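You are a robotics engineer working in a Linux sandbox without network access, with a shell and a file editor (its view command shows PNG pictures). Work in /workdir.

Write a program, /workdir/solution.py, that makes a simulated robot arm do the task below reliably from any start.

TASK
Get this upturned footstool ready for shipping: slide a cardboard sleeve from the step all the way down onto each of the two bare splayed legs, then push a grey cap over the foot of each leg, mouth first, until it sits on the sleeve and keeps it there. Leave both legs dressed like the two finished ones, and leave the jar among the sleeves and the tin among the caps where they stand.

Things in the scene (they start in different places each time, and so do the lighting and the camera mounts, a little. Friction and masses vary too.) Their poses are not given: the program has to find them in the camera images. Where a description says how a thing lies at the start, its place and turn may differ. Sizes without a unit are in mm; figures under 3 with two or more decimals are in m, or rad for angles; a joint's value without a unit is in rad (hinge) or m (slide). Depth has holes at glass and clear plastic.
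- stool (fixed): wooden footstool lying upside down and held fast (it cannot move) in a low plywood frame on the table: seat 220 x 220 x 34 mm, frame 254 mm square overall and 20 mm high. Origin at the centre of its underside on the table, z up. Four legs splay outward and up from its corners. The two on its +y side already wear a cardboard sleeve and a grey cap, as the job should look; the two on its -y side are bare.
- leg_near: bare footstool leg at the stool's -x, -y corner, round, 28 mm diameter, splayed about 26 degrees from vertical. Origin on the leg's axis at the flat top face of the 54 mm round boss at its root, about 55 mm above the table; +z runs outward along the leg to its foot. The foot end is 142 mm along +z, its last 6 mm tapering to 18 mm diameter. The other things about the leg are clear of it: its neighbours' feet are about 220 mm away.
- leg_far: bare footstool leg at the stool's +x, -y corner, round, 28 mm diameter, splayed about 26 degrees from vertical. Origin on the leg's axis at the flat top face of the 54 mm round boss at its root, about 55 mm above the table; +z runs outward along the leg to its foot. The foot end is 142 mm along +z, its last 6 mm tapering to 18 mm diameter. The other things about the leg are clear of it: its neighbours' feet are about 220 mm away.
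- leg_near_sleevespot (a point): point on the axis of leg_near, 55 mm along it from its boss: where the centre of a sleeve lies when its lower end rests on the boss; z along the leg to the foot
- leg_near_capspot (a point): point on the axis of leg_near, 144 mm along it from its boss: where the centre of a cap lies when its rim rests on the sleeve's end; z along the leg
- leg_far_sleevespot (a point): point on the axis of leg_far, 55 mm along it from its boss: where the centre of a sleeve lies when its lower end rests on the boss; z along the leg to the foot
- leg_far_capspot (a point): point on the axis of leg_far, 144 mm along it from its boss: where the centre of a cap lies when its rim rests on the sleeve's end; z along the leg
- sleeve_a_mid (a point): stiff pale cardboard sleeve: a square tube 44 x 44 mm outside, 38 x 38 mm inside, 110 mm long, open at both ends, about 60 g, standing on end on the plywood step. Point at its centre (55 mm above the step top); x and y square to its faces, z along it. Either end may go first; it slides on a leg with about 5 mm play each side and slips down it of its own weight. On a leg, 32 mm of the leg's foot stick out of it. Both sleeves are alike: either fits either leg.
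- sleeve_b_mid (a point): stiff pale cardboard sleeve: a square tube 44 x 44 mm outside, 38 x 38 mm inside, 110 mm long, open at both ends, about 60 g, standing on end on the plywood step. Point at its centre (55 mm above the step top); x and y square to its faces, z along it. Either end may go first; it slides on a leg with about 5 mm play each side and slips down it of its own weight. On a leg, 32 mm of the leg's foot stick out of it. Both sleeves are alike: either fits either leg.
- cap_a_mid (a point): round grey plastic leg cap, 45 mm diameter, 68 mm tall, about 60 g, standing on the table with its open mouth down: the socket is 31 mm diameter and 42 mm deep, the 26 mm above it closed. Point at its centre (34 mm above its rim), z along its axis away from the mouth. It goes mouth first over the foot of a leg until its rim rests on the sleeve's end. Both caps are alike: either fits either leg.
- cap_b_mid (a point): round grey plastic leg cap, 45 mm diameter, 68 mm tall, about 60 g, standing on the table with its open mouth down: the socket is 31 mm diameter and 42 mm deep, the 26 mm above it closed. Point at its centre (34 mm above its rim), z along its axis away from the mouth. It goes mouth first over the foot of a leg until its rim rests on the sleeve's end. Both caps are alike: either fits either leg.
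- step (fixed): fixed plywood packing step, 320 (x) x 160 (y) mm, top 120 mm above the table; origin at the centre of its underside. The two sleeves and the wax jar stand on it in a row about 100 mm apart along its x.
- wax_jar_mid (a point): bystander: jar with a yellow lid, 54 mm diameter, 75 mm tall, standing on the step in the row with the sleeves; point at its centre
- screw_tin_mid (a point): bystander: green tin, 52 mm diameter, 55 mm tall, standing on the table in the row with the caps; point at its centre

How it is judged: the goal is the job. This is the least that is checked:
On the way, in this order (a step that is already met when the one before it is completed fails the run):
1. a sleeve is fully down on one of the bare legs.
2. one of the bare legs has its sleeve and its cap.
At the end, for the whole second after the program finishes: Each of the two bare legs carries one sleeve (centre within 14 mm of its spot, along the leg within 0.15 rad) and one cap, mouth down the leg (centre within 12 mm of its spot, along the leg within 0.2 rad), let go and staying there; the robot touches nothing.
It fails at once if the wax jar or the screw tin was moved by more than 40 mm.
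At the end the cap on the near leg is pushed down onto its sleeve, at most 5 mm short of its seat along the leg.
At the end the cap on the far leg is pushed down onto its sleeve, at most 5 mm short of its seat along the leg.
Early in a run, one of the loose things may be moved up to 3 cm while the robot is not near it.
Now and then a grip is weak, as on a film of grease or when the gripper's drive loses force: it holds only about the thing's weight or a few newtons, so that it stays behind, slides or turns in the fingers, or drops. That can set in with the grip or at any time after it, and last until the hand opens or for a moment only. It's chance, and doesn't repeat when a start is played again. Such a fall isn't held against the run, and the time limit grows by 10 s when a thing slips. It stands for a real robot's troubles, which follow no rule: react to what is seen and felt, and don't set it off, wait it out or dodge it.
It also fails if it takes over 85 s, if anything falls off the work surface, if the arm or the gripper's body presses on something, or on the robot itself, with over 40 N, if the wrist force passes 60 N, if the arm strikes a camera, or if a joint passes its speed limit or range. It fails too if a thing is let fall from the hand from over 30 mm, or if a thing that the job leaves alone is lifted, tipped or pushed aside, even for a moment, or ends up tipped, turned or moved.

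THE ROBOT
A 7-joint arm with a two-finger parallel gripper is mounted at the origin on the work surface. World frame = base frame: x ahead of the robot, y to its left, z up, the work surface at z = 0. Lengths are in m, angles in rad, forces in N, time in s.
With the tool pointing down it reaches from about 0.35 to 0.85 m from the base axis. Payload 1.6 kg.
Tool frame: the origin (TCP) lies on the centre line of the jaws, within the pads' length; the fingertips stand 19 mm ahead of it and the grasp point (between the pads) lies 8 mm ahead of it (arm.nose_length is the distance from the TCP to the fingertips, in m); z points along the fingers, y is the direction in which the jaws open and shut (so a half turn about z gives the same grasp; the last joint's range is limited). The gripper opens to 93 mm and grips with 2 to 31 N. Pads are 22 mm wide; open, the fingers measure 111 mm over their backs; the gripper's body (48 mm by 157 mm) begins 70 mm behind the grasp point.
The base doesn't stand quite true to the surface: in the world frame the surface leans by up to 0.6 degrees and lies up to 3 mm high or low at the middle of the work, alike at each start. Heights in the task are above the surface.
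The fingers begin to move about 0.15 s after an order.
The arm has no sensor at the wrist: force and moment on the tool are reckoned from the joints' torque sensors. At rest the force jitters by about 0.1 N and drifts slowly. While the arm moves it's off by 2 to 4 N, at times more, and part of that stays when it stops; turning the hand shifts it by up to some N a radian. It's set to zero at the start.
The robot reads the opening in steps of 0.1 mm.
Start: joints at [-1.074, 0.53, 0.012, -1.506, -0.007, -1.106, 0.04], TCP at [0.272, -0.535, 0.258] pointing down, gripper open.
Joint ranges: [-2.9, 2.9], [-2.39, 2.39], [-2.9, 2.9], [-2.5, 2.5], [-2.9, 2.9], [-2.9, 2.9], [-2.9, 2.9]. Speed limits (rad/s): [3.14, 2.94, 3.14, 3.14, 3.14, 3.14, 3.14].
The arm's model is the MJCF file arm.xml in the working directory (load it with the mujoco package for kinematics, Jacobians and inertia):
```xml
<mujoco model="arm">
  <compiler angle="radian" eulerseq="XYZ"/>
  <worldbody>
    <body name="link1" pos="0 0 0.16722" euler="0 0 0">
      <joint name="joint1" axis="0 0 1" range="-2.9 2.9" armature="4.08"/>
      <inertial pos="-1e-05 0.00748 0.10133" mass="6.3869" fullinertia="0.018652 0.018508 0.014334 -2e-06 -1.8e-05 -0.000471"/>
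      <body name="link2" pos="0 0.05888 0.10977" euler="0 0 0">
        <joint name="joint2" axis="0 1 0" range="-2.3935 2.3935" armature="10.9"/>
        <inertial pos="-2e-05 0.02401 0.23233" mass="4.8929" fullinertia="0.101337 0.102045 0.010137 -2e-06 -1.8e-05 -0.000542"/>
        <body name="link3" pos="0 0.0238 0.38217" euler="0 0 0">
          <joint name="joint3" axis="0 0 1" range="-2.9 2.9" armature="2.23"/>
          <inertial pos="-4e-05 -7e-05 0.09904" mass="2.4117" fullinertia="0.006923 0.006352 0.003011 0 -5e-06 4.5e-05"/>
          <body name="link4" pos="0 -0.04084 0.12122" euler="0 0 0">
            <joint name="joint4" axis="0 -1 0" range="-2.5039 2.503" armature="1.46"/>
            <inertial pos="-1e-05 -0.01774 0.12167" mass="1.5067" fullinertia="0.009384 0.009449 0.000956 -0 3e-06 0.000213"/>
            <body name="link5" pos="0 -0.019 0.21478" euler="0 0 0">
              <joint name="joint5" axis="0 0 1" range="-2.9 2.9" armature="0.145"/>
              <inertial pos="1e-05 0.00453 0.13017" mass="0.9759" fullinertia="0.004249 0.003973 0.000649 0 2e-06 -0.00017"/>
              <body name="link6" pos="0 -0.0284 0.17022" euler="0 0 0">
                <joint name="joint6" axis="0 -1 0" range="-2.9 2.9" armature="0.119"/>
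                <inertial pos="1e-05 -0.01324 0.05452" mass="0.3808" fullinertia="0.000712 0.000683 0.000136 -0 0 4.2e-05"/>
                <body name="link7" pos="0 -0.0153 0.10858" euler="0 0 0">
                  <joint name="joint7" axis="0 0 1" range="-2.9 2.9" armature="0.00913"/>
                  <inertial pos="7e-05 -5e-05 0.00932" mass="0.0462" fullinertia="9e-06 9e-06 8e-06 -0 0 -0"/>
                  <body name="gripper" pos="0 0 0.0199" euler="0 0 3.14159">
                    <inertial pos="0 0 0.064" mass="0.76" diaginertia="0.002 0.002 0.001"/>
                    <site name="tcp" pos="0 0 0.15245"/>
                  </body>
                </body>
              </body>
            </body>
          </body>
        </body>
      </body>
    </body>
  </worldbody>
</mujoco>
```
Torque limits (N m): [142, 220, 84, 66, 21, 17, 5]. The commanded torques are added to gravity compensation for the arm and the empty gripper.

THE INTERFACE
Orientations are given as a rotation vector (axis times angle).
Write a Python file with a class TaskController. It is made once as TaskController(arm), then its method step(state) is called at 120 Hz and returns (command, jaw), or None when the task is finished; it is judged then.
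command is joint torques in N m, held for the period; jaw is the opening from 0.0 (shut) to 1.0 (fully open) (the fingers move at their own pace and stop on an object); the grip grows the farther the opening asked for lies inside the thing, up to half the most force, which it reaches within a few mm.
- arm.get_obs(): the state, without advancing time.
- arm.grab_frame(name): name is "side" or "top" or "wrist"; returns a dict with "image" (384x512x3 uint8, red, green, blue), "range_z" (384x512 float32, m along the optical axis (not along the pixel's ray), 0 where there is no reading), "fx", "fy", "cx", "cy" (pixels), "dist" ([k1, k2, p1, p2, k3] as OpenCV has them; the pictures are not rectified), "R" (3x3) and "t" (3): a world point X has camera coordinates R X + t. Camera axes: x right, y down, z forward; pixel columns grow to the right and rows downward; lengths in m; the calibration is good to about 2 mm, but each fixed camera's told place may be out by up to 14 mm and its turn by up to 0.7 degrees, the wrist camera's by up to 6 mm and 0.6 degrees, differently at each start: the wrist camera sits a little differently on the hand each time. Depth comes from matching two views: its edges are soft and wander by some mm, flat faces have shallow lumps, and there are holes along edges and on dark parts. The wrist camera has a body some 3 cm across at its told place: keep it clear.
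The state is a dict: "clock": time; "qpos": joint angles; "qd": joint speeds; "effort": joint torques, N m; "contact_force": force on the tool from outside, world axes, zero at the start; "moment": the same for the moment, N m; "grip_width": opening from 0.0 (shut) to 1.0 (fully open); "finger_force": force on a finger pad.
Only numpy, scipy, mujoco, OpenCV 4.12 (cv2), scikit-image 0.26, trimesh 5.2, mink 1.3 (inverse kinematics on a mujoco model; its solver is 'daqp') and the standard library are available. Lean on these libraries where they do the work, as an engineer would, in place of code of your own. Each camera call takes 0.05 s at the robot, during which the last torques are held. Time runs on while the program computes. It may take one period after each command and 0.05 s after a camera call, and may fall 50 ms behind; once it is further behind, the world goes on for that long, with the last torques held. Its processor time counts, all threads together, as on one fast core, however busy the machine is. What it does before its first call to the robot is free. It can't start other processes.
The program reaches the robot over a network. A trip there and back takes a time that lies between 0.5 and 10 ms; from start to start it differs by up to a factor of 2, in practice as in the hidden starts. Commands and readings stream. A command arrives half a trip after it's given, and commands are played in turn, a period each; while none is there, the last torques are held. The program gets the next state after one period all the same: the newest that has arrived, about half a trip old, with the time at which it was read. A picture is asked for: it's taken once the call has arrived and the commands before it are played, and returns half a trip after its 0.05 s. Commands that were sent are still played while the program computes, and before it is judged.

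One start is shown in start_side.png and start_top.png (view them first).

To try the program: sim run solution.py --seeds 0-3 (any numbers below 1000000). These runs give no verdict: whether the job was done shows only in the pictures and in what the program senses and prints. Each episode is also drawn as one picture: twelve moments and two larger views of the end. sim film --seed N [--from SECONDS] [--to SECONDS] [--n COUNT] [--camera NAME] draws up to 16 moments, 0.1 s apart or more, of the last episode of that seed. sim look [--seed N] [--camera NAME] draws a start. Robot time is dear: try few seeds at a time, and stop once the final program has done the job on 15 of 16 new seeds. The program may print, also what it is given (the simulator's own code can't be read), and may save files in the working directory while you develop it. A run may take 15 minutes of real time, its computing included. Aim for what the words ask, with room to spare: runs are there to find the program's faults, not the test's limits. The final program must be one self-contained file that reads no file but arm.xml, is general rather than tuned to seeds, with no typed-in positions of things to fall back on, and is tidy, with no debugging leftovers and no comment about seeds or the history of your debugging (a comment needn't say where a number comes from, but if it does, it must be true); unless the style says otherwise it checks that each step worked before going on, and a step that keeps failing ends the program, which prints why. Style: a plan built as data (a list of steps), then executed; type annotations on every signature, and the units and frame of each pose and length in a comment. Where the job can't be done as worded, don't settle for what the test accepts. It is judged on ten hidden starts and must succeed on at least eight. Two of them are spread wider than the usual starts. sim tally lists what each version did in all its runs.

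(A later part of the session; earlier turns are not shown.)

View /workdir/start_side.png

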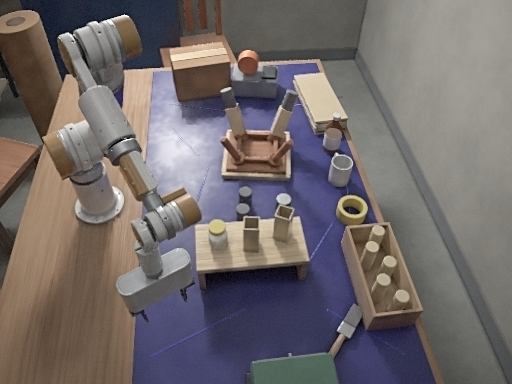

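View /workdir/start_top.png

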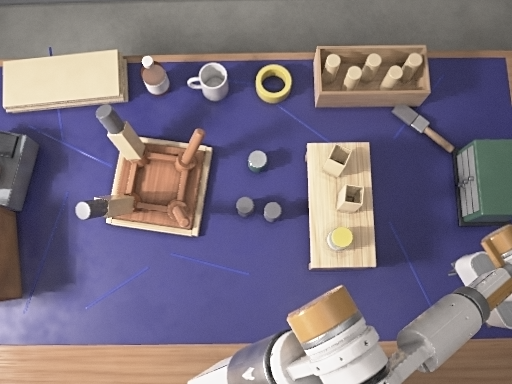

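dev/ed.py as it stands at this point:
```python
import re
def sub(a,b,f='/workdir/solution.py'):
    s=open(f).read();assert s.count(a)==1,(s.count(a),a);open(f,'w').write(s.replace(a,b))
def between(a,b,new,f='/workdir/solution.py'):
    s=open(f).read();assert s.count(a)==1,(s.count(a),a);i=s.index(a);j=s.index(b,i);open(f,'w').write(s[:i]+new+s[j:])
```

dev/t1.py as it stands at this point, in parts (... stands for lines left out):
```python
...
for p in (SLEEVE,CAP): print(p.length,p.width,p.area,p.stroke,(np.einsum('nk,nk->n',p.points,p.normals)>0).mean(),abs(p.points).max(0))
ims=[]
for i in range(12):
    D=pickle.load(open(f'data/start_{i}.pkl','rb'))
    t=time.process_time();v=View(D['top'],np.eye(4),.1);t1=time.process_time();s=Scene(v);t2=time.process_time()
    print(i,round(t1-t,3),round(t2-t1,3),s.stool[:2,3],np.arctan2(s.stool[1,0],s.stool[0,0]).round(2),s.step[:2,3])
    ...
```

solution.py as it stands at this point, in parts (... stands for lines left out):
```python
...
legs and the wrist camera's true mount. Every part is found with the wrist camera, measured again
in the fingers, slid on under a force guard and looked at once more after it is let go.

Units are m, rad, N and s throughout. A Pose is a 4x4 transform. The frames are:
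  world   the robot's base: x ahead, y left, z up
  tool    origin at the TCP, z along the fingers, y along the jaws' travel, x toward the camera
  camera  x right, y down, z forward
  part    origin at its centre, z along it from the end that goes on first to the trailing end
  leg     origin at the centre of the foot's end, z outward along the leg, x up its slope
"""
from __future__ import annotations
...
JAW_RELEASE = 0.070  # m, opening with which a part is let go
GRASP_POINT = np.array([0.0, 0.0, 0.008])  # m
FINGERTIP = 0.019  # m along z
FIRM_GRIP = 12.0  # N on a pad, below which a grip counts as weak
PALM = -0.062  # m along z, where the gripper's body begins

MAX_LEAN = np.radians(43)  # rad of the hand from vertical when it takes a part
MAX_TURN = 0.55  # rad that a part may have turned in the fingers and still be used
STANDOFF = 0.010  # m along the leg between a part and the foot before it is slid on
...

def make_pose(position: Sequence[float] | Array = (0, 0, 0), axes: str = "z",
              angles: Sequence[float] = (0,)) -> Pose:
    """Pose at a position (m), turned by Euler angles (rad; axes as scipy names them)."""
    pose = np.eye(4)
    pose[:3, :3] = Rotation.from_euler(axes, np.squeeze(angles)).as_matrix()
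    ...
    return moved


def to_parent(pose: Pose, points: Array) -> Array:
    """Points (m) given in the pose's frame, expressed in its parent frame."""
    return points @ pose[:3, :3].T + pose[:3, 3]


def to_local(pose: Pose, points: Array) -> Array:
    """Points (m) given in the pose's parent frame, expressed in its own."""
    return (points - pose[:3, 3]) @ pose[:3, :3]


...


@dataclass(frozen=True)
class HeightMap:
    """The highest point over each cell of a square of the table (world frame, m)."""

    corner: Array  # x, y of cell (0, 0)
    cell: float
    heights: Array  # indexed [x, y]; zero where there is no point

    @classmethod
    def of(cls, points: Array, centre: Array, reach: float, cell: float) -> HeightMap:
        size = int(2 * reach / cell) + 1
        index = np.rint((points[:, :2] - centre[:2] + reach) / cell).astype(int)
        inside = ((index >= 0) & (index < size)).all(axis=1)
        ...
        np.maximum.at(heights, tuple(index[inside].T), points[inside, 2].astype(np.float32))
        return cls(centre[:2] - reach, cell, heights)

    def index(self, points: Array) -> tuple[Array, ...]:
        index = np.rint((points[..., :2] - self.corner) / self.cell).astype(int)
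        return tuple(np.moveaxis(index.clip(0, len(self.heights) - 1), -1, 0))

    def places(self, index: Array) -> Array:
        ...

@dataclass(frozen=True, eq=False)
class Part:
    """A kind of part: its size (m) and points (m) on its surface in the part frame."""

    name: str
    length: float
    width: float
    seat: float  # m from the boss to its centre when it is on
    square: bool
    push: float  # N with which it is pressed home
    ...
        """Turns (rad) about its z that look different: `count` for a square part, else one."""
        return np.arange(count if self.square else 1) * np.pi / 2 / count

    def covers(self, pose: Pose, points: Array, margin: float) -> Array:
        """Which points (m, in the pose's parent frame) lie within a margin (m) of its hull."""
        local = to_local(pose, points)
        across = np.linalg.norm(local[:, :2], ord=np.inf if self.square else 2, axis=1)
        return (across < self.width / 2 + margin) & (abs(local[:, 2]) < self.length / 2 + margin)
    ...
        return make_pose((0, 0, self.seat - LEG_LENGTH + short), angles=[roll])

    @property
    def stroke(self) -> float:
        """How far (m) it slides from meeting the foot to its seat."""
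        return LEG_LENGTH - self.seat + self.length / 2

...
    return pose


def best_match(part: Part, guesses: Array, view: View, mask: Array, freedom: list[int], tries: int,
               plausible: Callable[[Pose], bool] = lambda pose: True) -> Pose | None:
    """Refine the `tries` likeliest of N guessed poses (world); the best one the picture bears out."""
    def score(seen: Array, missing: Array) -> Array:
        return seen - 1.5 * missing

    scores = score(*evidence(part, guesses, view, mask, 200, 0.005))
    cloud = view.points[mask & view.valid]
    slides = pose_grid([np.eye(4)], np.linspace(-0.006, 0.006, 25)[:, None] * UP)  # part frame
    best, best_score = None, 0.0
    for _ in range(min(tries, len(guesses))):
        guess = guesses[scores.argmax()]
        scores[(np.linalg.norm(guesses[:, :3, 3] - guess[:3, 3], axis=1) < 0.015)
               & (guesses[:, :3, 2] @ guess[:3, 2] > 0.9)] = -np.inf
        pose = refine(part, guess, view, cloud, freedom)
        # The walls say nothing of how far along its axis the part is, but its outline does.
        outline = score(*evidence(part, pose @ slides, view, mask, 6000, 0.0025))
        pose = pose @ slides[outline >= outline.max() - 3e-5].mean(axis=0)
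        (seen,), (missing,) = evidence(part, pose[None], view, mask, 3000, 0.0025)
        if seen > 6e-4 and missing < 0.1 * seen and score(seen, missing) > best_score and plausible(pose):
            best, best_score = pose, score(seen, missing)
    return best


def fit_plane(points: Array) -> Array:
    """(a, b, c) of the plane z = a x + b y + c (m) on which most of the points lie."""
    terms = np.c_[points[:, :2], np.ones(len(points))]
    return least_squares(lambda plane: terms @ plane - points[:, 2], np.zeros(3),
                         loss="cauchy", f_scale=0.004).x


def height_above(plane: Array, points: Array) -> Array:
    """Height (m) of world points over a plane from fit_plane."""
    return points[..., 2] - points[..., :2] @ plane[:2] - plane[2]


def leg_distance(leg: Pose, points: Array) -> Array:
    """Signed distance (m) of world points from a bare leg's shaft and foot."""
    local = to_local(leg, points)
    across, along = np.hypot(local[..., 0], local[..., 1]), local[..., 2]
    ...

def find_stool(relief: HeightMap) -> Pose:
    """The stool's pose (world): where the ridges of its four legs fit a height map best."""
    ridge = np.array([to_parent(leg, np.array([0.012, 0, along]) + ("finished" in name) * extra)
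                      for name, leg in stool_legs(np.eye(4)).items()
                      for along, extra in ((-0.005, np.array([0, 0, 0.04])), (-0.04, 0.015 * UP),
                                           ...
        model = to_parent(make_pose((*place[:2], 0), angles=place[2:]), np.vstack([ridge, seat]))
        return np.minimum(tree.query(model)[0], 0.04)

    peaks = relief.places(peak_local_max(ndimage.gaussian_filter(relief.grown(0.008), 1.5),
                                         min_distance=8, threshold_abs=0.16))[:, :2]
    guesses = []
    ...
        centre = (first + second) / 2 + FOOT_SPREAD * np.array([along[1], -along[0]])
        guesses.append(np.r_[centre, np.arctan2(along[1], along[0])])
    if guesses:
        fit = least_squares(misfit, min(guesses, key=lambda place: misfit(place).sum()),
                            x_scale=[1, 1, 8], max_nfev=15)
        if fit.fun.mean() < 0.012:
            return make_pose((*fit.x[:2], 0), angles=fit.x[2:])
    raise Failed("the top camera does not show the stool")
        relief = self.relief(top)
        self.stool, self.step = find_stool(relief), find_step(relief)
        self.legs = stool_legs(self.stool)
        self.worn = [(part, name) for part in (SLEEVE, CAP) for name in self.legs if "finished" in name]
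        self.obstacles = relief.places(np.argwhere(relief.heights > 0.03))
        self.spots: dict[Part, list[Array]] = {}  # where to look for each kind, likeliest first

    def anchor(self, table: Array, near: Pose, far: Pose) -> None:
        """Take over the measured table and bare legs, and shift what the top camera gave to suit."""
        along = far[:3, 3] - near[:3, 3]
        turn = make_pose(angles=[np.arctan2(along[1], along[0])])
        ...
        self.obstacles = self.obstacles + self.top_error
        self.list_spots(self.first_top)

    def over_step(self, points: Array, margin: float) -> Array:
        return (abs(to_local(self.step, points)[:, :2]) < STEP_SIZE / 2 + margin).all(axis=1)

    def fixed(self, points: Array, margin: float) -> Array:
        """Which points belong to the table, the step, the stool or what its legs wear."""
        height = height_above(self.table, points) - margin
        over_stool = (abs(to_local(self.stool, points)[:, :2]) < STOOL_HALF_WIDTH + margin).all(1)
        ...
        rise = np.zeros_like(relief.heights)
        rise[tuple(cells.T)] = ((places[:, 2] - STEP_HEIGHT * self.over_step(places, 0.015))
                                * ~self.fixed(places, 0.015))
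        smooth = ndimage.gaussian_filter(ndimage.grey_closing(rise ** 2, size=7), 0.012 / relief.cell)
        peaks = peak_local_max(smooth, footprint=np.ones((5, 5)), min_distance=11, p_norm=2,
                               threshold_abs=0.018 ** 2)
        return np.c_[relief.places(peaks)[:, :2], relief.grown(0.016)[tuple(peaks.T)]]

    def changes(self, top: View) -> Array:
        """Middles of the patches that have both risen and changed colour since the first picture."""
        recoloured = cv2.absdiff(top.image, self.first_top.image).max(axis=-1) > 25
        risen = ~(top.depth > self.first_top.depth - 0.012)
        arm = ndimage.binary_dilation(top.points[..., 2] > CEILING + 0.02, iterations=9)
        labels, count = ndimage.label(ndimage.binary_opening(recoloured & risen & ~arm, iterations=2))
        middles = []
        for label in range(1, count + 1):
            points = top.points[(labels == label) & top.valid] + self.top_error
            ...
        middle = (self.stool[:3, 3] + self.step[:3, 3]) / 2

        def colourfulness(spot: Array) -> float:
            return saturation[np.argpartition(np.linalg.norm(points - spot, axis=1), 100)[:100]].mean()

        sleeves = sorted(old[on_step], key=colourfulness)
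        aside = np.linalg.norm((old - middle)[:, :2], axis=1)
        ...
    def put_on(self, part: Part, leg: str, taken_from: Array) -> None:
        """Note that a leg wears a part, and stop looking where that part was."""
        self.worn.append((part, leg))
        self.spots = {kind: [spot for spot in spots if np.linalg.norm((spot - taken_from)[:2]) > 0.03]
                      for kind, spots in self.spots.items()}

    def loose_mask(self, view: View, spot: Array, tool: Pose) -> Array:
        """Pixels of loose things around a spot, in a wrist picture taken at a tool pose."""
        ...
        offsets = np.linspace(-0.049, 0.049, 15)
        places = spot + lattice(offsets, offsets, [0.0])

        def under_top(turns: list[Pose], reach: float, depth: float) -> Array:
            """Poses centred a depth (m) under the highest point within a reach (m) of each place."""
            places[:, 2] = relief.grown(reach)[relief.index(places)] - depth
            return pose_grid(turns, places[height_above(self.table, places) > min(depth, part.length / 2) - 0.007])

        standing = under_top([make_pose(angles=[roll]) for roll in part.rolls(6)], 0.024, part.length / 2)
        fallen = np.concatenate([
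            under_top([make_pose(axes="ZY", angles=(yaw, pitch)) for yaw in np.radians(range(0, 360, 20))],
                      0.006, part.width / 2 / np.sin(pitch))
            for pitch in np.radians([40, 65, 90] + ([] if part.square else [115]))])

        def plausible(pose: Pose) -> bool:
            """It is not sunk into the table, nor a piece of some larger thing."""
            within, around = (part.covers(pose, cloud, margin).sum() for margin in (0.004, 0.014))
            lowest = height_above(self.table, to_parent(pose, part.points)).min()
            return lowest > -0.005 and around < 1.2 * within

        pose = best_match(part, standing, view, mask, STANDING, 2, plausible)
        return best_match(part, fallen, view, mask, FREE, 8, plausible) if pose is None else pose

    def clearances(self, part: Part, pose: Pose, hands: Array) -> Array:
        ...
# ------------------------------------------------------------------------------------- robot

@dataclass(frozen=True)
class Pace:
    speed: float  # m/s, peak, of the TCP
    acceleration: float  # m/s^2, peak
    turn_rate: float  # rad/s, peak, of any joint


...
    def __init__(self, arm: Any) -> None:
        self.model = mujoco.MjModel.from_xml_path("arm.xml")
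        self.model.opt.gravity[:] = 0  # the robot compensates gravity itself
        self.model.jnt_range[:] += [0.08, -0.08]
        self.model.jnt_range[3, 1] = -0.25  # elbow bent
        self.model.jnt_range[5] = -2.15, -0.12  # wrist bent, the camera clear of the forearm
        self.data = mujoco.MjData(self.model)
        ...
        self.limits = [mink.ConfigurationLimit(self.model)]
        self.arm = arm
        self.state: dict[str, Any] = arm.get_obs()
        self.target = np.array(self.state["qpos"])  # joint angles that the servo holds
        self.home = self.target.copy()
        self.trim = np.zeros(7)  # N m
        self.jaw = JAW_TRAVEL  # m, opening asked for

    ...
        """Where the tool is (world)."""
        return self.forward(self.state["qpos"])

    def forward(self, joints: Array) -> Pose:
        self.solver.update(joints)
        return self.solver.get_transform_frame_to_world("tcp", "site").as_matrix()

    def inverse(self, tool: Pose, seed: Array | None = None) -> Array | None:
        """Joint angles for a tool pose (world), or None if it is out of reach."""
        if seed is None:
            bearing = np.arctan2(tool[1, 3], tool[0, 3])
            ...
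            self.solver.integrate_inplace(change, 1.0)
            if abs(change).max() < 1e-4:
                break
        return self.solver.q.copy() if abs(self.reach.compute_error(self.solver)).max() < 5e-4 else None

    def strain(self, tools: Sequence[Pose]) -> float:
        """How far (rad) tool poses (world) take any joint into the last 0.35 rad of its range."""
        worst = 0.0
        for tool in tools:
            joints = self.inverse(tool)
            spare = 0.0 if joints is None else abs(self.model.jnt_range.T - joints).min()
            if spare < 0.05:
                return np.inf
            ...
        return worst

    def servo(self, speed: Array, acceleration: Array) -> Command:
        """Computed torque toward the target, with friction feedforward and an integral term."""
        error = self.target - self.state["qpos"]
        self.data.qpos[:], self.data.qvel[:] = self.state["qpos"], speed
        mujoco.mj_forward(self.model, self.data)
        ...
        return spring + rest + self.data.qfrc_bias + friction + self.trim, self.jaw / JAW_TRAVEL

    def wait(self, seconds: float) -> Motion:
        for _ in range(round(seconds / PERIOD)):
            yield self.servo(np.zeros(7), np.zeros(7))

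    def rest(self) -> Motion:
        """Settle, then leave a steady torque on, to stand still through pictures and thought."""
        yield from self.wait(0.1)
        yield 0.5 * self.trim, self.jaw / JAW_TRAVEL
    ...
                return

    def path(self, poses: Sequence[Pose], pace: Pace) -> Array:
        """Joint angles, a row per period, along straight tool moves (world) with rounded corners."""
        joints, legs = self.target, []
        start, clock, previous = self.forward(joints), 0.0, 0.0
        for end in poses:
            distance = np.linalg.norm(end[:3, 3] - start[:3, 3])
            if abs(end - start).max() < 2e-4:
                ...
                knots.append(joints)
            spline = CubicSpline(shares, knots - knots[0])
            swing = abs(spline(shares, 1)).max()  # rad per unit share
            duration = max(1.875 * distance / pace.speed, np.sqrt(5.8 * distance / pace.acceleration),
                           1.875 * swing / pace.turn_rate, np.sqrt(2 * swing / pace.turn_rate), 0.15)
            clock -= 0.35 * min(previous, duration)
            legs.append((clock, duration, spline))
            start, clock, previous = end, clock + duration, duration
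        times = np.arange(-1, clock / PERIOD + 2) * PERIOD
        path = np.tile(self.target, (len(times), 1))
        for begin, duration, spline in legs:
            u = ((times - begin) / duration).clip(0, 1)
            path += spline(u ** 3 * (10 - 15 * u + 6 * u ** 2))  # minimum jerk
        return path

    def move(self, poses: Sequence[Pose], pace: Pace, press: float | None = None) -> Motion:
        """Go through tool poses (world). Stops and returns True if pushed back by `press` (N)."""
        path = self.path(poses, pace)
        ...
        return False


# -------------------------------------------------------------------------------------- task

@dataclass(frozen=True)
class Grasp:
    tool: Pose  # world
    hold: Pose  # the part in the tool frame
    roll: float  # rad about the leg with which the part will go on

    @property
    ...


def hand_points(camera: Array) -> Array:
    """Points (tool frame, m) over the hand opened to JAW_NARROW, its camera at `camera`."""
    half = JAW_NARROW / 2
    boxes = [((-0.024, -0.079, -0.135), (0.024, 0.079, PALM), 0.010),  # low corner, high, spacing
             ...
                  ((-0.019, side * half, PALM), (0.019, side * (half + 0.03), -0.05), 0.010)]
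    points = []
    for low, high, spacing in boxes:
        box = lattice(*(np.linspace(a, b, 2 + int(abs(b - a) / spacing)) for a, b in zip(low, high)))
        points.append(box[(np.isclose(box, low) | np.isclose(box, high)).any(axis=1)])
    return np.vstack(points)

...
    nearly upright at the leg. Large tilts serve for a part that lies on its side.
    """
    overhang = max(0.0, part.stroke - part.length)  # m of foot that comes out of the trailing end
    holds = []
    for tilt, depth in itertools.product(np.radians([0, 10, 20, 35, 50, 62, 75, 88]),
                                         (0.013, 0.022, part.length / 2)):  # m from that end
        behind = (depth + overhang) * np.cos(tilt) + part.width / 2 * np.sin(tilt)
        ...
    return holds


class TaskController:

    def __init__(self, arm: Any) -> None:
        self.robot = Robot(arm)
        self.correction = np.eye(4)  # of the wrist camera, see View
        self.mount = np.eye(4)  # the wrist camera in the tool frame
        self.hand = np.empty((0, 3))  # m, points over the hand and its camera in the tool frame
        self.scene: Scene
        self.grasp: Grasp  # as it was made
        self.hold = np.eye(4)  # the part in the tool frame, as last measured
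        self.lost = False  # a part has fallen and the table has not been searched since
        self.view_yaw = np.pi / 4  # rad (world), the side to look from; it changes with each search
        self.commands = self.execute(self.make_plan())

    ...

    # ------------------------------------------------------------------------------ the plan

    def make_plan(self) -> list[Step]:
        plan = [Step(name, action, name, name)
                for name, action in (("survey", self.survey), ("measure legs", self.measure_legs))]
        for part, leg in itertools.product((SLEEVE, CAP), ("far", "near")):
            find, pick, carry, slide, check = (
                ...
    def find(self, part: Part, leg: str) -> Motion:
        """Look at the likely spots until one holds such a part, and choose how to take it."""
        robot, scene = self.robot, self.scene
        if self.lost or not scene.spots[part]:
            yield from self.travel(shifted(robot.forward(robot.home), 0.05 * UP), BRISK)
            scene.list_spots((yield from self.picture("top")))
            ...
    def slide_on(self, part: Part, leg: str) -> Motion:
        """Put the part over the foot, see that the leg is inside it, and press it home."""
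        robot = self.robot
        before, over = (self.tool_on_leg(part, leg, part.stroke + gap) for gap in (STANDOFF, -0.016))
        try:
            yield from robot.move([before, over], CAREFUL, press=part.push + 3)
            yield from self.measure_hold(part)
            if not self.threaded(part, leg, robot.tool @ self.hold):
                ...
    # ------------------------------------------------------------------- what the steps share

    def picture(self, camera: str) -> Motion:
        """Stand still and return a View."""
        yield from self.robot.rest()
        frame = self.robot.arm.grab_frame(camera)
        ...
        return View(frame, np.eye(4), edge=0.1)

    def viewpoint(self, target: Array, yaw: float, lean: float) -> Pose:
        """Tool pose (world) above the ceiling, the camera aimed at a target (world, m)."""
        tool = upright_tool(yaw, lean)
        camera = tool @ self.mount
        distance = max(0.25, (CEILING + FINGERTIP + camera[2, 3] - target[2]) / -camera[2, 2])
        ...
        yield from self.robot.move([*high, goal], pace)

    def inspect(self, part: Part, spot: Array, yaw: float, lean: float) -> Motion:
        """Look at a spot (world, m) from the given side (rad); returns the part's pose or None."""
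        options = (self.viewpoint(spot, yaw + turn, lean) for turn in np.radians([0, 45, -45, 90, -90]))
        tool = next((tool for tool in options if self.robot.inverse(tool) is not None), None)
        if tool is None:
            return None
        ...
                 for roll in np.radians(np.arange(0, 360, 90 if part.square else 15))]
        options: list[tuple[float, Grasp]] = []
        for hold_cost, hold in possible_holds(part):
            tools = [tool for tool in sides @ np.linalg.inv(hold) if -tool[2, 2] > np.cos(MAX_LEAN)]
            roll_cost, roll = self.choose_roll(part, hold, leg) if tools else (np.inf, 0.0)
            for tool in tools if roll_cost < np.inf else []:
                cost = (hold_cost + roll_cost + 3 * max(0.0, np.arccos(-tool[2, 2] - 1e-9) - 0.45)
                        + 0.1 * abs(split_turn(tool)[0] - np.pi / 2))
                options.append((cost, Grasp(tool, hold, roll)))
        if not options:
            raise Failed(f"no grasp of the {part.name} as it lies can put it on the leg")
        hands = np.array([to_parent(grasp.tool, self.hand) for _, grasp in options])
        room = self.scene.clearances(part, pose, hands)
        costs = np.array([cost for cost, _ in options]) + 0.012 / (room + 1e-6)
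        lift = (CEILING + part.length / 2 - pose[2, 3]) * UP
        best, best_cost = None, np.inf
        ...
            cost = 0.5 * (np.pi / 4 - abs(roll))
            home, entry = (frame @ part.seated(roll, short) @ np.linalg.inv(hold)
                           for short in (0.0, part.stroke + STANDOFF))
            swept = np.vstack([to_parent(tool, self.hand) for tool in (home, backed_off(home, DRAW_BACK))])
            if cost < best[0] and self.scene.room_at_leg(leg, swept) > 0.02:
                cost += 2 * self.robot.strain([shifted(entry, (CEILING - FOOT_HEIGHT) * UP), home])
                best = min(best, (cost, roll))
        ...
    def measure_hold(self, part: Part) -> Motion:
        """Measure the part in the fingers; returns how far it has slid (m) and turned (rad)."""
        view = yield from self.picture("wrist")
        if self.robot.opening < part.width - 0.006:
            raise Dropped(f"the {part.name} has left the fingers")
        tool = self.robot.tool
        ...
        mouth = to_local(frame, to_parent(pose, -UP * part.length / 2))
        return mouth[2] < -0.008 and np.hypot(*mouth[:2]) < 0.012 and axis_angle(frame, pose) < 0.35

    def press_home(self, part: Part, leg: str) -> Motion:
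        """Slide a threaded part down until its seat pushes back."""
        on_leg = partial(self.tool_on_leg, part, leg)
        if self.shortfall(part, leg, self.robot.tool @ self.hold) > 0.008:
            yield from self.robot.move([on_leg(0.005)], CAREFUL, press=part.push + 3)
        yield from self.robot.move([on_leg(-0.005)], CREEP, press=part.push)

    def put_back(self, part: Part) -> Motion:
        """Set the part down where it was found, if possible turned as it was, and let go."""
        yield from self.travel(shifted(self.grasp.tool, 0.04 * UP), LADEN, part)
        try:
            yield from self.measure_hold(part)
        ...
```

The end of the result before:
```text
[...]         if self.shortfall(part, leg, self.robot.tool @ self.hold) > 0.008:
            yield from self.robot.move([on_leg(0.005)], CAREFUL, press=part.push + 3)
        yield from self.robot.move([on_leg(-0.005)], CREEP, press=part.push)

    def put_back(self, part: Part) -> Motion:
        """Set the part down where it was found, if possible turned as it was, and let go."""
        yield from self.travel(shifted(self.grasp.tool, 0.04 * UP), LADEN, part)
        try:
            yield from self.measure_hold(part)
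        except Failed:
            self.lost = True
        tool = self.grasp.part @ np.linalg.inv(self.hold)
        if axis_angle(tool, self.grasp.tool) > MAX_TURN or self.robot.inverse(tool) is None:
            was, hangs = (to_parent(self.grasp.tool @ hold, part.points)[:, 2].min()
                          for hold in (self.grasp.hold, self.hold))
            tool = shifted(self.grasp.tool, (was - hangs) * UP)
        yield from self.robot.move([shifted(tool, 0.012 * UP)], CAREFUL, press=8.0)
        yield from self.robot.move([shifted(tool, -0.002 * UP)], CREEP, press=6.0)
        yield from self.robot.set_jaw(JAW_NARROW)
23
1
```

```bash
cd /workdir; cat > dev/e10.py <<'E'
from ed import *
# --- behaviour
between('    def move(self','# -------------------------------------------------------------------------------------- task','''    def move(self, poses: Sequence[Pose], pace: Pace, press: float | None = None,
             min_opening: float = -np.inf) -> Motion:
        """Go through tool poses (world); returns whether the move was cut short.

        It is cut short when pushed back by `press` (N) or when the fingers close to `min_opening`
        (m). Without `press` no contact is expected, and a hard one fails the step.
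        """
        path = self.path(poses, pace)
        speeds = np.gradient(path, PERIOD, axis=0)
        accelerations = np.gradient(speeds, PERIOD, axis=0)
        heading = poses[-1][:3, 3] - self.tool[:3, 3]
        heading /= np.linalg.norm(heading) + 1e-9
        unloaded, force = np.array(self.state["contact_force"]), np.zeros(3)  # N, world
        for joints, speed, acceleration in zip(path, speeds, accelerations):
            self.target = joints
            yield self.servo(speed, acceleration)
            force += 0.4 * (self.state["contact_force"] - unloaded - force)
            touched = press is not None and -force @ heading > press
            if touched or self.opening < min_opening or np.linalg.norm(force) > self.CRASH_FORCE:
                self.target, self.trim = np.array(self.state["qpos"]), np.zeros(7)
                yield from self.wait(0.1)
                if press is None:
                    raise Failed("the hand ran into something")
                return True
        return False


''')
between('    def press_home(','    def put_back(','''    def press_home(self, part: Part, leg: str) -> Motion:
        """Slide a threaded part down until its seat pushes back, or until it leaves the fingers."""
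        robot = self.robot
        if self.shortfall(part, leg, robot.tool @ self.hold) > 0.008:
            yield from robot.move([self.tool_on_leg(part, leg, 0.005)], CAREFUL, part.push + 3,
                                  part.min_opening)
        yield from robot.move([self.tool_on_leg(part, leg, -0.005)], CREEP, part.push,
                              part.min_opening)

''')
sub('''    @property
    def stroke(self)''','''    @property
    def min_opening(self) -> float:
        """Opening (m) of the jaws below which they cannot be holding it."""
        return self.width - 0.006

    @property
    def stroke(self)''')
sub("self.robot.opening < part.width - 0.006","self.robot.opening < part.min_opening")
sub('''        before, over = (self.tool_on_leg(part, leg, part.stroke + gap) for gap in (STANDOFF, -0.016))
''','''        before = self.tool_on_leg(part, leg, part.stroke + STANDOFF)
        over = self.tool_on_leg(part, leg, part.stroke - 0.016)
''')
sub("robot.move([before, over], CAREFUL, press=part.push + 3)","robot.move([before, over], CAREFUL, part.push + 3, part.min_opening)")
sub('''        if self.lost or not scene.spots[part]:''','''        if robot.jaw == 0:
            raise Failed("the hand could not set down what it holds")
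        if self.lost or not scene.spots[part]:''')
# --- tidying
sub('''Units are m, rad, N and s throughout. A Pose is a 4x4 transform. The frames are:''','''Every length is in m, angle in rad, force in N and time in s. A Pose is a 4x4 transform that takes
a frame's points into its parent frame. The frames are:''')
sub('''  leg     origin''','''  stool   origin at the centre of its underside, z up, the bare legs on its -y side
  leg     origin''')
sub('''FIRM_GRIP = 12.0  # N on a pad, below which a grip counts as weak
PALM = -0.062  # m along z, where the gripper's body begins
''','''PALM = -0.062  # m along z, where the gripper's body begins
FIRM_GRIP = 12.0  # N on a pad, below which a grip counts as weak
''')
sub('''    """Pose at a position (m), turned''','''    """Pose at a position (m, parent frame), turned''')
sub("(rad; axes as scipy names them).","(rad, scipy's axes).")
sub('''HeightMap:
        size =''','''HeightMap:
        """Map world points (m) within a reach (m) of a centre onto cells of the given size (m)."""
        size =''')
sub('''tuple[Array, ...]:
        index =''','''tuple[Array, ...]:
        """Indices of the cells under world points (m)."""
        index =''')
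sub('''    cell: float
''','''    cell: float  # side of a cell
''')
sub('''    length: float
    width: float
''','''    length: float  # m along its z
    width: float  # m across, where it is gripped
''')
sub('''    """A kind of part: its size (m) and points (m) on its surface in the part frame."""''','''    """A kind of part."""''')
sub('''    points: Array
    normals: Array
    area: float  # m^2
''','''    points: Array  # m, spread at random over its surface, in the part frame
    normals: Array  # outward at those points, in the part frame
    area: float  # m^2 of surface
''')
between('def best_match(','def height_above(','''def best_match(part: Part, guesses: Array, view: View, mask: Array, freedom: list[int], tries: int,
               plausible: Callable[[Pose], bool] | None = None) -> Pose | None:
    """Refine the `tries` likeliest of N guessed poses (world) and return the best, if any holds."""
    def score(seen: Array, missing: Array) -> Array:
        return seen - 1.5 * missing

    scores = score(*evidence(part, guesses, view, mask, 200, 0.005))
    cloud = view.points[mask & view.valid]
    slides = pose_grid([np.eye(4)], np.linspace(-0.006, 0.006, 25)[:, None] * UP)  # part frame
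    best, best_score = None, 0.0
    for _ in range(min(tries, len(guesses))):
        guess = guesses[scores.argmax()]
        alike = ((np.linalg.norm(guesses[:, :3, 3] - guess[:3, 3], axis=1) < 0.015)
                 & (guesses[:, :3, 2] @ guess[:3, 2] > 0.9))
        scores[alike] = -np.inf
        pose = refine(part, guess, view, cloud, freedom)
        # The walls say nothing of how far along its axis the part is, but its outline does.
        outline = score(*evidence(part, pose @ slides, view, mask, 6000, 0.0025))
        pose = pose @ slides[outline >= outline.max() - 3e-5].mean(axis=0)
        (seen,), (missing,) = evidence(part, pose[None], view, mask, 3000, 0.0025)
        sound = seen > 6e-4 and missing < 0.1 * seen and (plausible is None or plausible(pose))
        if sound and score(seen, missing) > best_score:
            best, best_score = pose, score(seen, missing)
    return best


def fit_plane(points: Array) -> Array:
    """(a, b, c) of the plane z = a x + b y + c (world, m) on which most of the points lie."""
    return least_squares(height_above, np.zeros(3), args=(points,), loss="cauchy", f_scale=0.004).x


''')
sub('''    """Signed distance (m) of world points from a bare leg's shaft and foot."""''','''    """Signed distance (m) of world points from the shaft and foot of a bare leg (world)."""''')
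between('''    ridge = np.array([to_parent(leg''','''    peaks = relief''','''    tops = [lattice([-0.04, 0.04], [-0.04, 0.04], [0.036])]  # m, stool frame: the seat, the legs
    for name, leg in stool_legs(np.eye(4)).items():
        along = [0.035, -0.025, -0.075] if "finished" in name else [-0.005, -0.04, -0.075]
        tops.append(to_parent(leg, lattice([0.012], [0.0], along)))
    tree = cKDTree(relief.places(np.argwhere(relief.heights > 0.02)))

    def misfit(place: Array) -> Array:
        """Distances (m) of the model from the map, for a place x, y (m), yaw (rad) in the world."""
        model = to_parent(make_pose((*place[:2], 0), angles=place[2:]), np.vstack(tops))
        return np.minimum(tree.query(model)[0], 0.04)

''')
sub('''        fit = least_squares(misfit, min(guesses, key=lambda place: misfit(place).sum()),
                            x_scale=[1, 1, 8], max_nfev=15)
''','''        likeliest = guesses[np.argmin([misfit(guess).sum() for guess in guesses])]
        fit = least_squares(misfit, likeliest, x_scale=[1, 1, 8], max_nfev=15)
''')
sub('''        self.worn = [(part, name) for part in (SLEEVE, CAP) for name in self.legs if "finished" in name]
''','''        self.worn = list(itertools.product((SLEEVE, CAP), ("near finished", "far finished")))
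''')
sub('''"""Take over the measured table and bare legs, and shift what the top camera gave to suit."""''','''"""Adopt the measured table and bare legs, and shift what the top camera gave to suit."""''')
sub('''margin: float) -> Array:
        return (abs(to_local(self.step''','''margin: float) -> Array:
        """Which points lie over or under the step, widened by a margin (m)."""
        return (abs(to_local(self.step''')
sub('''"""Which points belong to the table, the step, the stool or what its legs wear."""''','''"""Which points, within a margin (m), are the table, step, stool or what its legs wear."""''')
sub('''        smooth = ndimage.gaussian_filter(ndimage.grey_closing(rise ** 2, size=7), 0.012 / relief.cell)
''','''        filled = ndimage.grey_closing(rise ** 2, size=7)  # a sleeve is hollow
        smooth = ndimage.gaussian_filter(filled, 0.012 / relief.cell)
''')
sub('"""Middles of the patches that have both risen and changed colour since the first picture."""','"""Middles of the patches that have risen and changed colour since the first picture."""')
sub('''        labels, count = ndimage.label(ndimage.binary_opening(recoloured & risen & ~arm, iterations=2))
''','''        changed = ndimage.binary_opening(recoloured & risen & ~arm, iterations=2)
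        labels, count = ndimage.label(changed)
''')
sub('''            return saturation[np.argpartition(np.linalg.norm(points - spot, axis=1), 100)[:100]].mean()
''','''            nearest = np.argpartition(np.linalg.norm(points - spot, axis=1), 100)[:100]
            return saturation[nearest].mean()
''')
sub('''        self.spots = {kind: [spot for spot in spots if np.linalg.norm((spot - taken_from)[:2]) > 0.03]
                      for kind, spots in self.spots.items()}
''','''        for spots in self.spots.values():
            spots[:] = [spot for spot in spots if np.linalg.norm((spot - taken_from)[:2]) > 0.03]
''')
between('''        def under_top(''','''        pose = best_match(part, standing''','''        def under_top(turns: list[Pose], reach: float, depth: float) -> Array:
            """Poses centred a depth (m) under the highest point within a reach (m) of a place."""
            places[:, 2] = relief.grown(reach)[relief.index(places)] - depth
            return pose_grid(turns, places[height_above(self.table, places) > depth - 0.007])

        def plausible(pose: Pose) -> bool:
            """At this pose it is neither sunk into the table nor a piece of some larger thing."""
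            within, around = part.covers(pose, cloud, 0.004), part.covers(pose, cloud, 0.014)
            lowest = height_above(self.table, to_parent(pose, part.points)).min()
            return lowest > -0.005 and around.sum() < 1.2 * within.sum()

        upright = [make_pose(angles=[roll]) for roll in part.rolls(6)]
        standing = under_top(upright, 0.024, part.length / 2)
        yaws = np.radians(np.arange(0, 360, 20))
        fallen = np.concatenate([
            under_top([make_pose(axes="ZY", angles=(yaw, pitch)) for yaw in yaws],
                      0.006, part.width / 2 / np.sin(pitch))
            for pitch in np.radians([40, 65, 90] if part.square else [40, 65, 90, 115])])
''')
sub('''class Pace:
''','''class Pace:
    """Limits on how fast a move is made."""

''')
sub('''    def forward(self, joints: Array) -> Pose:
''','''    def forward(self, joints: Array) -> Pose:
        """The tool's pose (world) at the given joint angles (rad)."""
''')
sub('''"""Joint angles for a tool pose (world), or None if it is out of reach."""''','''"""Joint angles (rad) near `seed` for a tool pose (world); None if it is out of reach."""''')
sub('''        return self.solver.q.copy() if abs(self.reach.compute_error(self.solver)).max() < 5e-4 else None
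''','''        reached = abs(self.reach.compute_error(self.solver)).max() < 5e-4
        return self.solver.q.copy() if reached else None
''')
sub('''        """How far (rad) tool poses (world) take any joint into the last 0.35 rad of its range."""
''','''        """How far (rad) tool poses (world) take any joint into the last 0.35 rad of its range.

        Infinite if one of them is out of reach, or nearly so.
        """
''')
sub('''        """Computed torque toward the target, with friction feedforward and an integral term."""
''','''        """Computed torque toward the target as it moves (rad/s, rad/s^2), friction included."""
''')
sub("        self.model.jnt_range[:] += [0.08, -0.08]\n","        self.model.jnt_range[:] += [0.08, -0.08]  # rad kept from the stops\n")
sub('''Motion:
        for _ in range(round(seconds''','''Motion:
        """Hold the target for a time (s)."""
        for _ in range(round(seconds''')
sub("to stand still through pictures and thought.","to stand still while no command comes.")
between('''        """Joint angles, a row per period''','''        for end in poses''','''        """Joint angles (rad), a row per period, for straight moves through tool poses (world).

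        Each move overlaps the one before it, which rounds the corners.
        """
        joints, moves = self.target, []
        start, clock, previous = self.forward(joints), 0.0, 0.0
''')
sub('''            duration = max(1.875 * distance / pace.speed, np.sqrt(5.8 * distance / pace.acceleration),
                           1.875 * swing / pace.turn_rate, np.sqrt(2 * swing / pace.turn_rate), 0.15)
''','''            # A minimum-jerk move of unit length and time peaks at speed 1.875, acceleration 5.8.
            duration = max(1.875 * distance / pace.speed, 1.875 * swing / pace.turn_rate,
                           np.sqrt(5.8 * distance / pace.acceleration),
                           np.sqrt(2 * swing / pace.turn_rate), 0.15)
''')
sub("legs.append((clock","moves.append((clock");sub("spline in legs:","spline in moves:")
sub("6 * u ** 2))  # minimum jerk","6 * u ** 2))")
sub('''class Grasp:
''','''class Grasp:
    """A way to take a part and to put it on."""

''')
sub('''    """Points (tool frame, m) over the hand opened to JAW_NARROW, its camera at `camera`."""''','''    """Points over the hand opened to JAW_NARROW, its camera at `camera` (both tool frame, m)."""''')
sub('''        box = lattice(*(np.linspace(a, b, 2 + int(abs(b - a) / spacing)) for a, b in zip(low, high)))
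''','''        edges = [np.linspace(a, b, 2 + int(abs(b - a) / spacing)) for a, b in zip(low, high)]
        box = lattice(*edges)
''')
between('''    holds = []
''','''class TaskController''','''    tilts = np.radians([0, 10, 20, 35, 50, 62, 75, 88])
    depths = {0.022: 0.0, 0.013: 0.4, part.length / 2: 0.4}  # m from that end to the grasp: cost
    holds = []
    for tilt, depth in itertools.product(tilts, depths):
        behind = (depth + overhang) * np.cos(tilt) + part.width / 2 * np.sin(tilt)
        if GRASP_POINT[2] - behind > PALM + 0.008 and (depth < 0.03 or tilt > 1):
            gripped = make_pose(GRASP_POINT, "YX", (tilt, np.pi))
            hold = gripped @ make_pose(UP * (depth - part.length / 2))
            holds.append((0.6 * abs(tilt - 0.35) + depths[depth], hold))
    return holds


''')
sub('''class TaskController:

''','''class TaskController:
    """Builds the plan and runs it, one command per call of step()."""

''')
sub('''        self.scene: Scene
        self.grasp: Grasp  # as it was made
''','''        self.scene: Scene  # set by the survey
        self.grasp: Grasp  # of the part now being put on, as it was taken
''')
sub("the side to look from; it changes with each search","the side to look from; each search changes it")
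sub('''list[Step]:
        plan =''','''list[Step]:
        """Look around, then put on both sleeves and both caps, in five steps each."""
        plan =''')
sub('''Motion:
        names =''','''Motion:
        """Run the steps in turn, going back where one fails and stopping if it keeps failing."""
        names =''')
sub('''        """Tool pose (world) above the ceiling, the camera aimed at a target (world, m)."""
''','''        """Tool pose (world) over the ceiling that aims the camera at a target (world, m).

        Yaw and lean (rad) are as for upright_tool.
        """
''')
sub('''"""Look at a spot (world, m) from the given side (rad); returns the part's pose or None."""''','''"""Look at a spot (world, m) as for viewpoint; returns the part's pose (world) or None."""''')
sub('''        options = (self.viewpoint(spot, yaw + turn, lean) for turn in np.radians([0, 45, -45, 90, -90]))
''','''        turns = np.radians([0, 45, -45, 90, -90])
        options = (self.viewpoint(spot, yaw + turn, lean) for turn in turns)
''')
between('''            tools = [tool for tool in sides''','''        if not options''','''            tools = [tool for tool in sides @ np.linalg.inv(hold) if -tool[2, 2] > np.cos(MAX_LEAN)]
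            if not tools:
                continue
            roll_cost, roll = self.choose_roll(part, hold, leg)
            if roll_cost == np.inf:
                continue
            for tool in tools:
                yaw, tilt = split_turn(tool)
                posture_cost = 3 * max(0.0, np.linalg.norm(tilt) - 0.45) + 0.1 * abs(yaw - np.pi / 2)
                options.append((hold_cost + roll_cost + posture_cost, Grasp(tool, hold, roll)))
''')
sub("                posture_cost = 3 * max(0.0, np.linalg.norm(tilt) - 0.45) + 0.1 * abs(yaw - np.pi / 2)\n                options.append((hold_cost + roll_cost + posture_cost,","                hand_cost = 3 * max(0.0, np.linalg.norm(tilt) - 0.45) + 0.1 * abs(yaw - np.pi / 2)\n                options.append((hold_cost + roll_cost + hand_cost,")
sub('''            swept = np.vstack([to_parent(tool, self.hand) for tool in (home, backed_off(home, DRAW_BACK))])
''','''            swept = np.vstack([to_parent(backed_off(home, d), self.hand) for d in (0, DRAW_BACK)])
''')
sub('''        """Stand still and return a View."""''','''        """Stand still and return a View from the named camera."""''')
sub('''        self.obstacles = relief.places(np.argwhere(relief.heights > 0.03))''','''        self.obstacles = relief.places(np.argwhere(relief.heights > 0.03))  # points''')
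sub("# joint angles that the servo holds","# rad, the joint angles that the servo holds")
sub("        self.home = self.target.copy()\n","        self.home = self.target.copy()  # rad, where the top camera's view is clear\n")
E
python dev/e10.py; awk 'length>100{print NR": "$0}' solution.py; grep -n "lambda" solution.py; python - <<'E'
import ast
t=ast.parse(open('/workdir/solution.py').read())
for n in ast.walk(t):
    if isinstance(n,ast.FunctionDef):
        a=[x for x in n.args.args+([n.args.vararg] if n.args.vararg else []) if x.arg not in('self','cls') and x.annotation is None]
        if a or n.returns is None: print('unannotated',n.name)
E
export OMP_NUM_THREADS=1 OPENBLAS_NUM_THREADS=1; python dev/t1.py 2>&1 | head -4; python - <<'E'
import sys;sys.path[:0]=['/workdir','/workdir/dev']
import pickle,numpy as np
from solution import *
for i in range(12):
    s=Scene(View(pickle.load(open(f'data/start_{i}.pkl','rb'))['top'],np.eye(4),.1));s.list_spots(s.first_top);print(s.stool[:2,3].round(3),[len(v) for v in s.spots.values()],end='; ')
E
python dev/t7.py 2 8 | cut -c1-120
```

```text
0.11 0.044 0.037064 0.142 0.54925 [0.022 0.022 0.055]
0.068 0.045 0.01686563205663769 0.032 0.71825 [0.022 0.022 0.034]
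0 0.023 0.045 [0.592 0.162] -0.23 [ 0.538 -0.349]
Traceback (most recent call last):
[0.592 0.162] [3, 5]; [0.583 0.146] [3, 5]; [0.512 0.229] [3, 3]; [0.534 0.21 ] [3, 3]; [0.616 0.153] [3, 7]; [0.605 0.23 ] [3, 3]; [0.586 0.207] [3, 3]; [0.577 0.235] [3, 4]; [0.538 0.173] [3, 3]; [0.549 0.244] [3, 3]; [0.532 0.153] [3, 4]; [0.525 0.22 ] [3, 4]; [('ok', 8), ('tmax', 49.0), ('tsum', 361.4916666666667), ('vmax', np.float64(2.2)), (('roll', 'cap', 'far', -25), 4), ((
```

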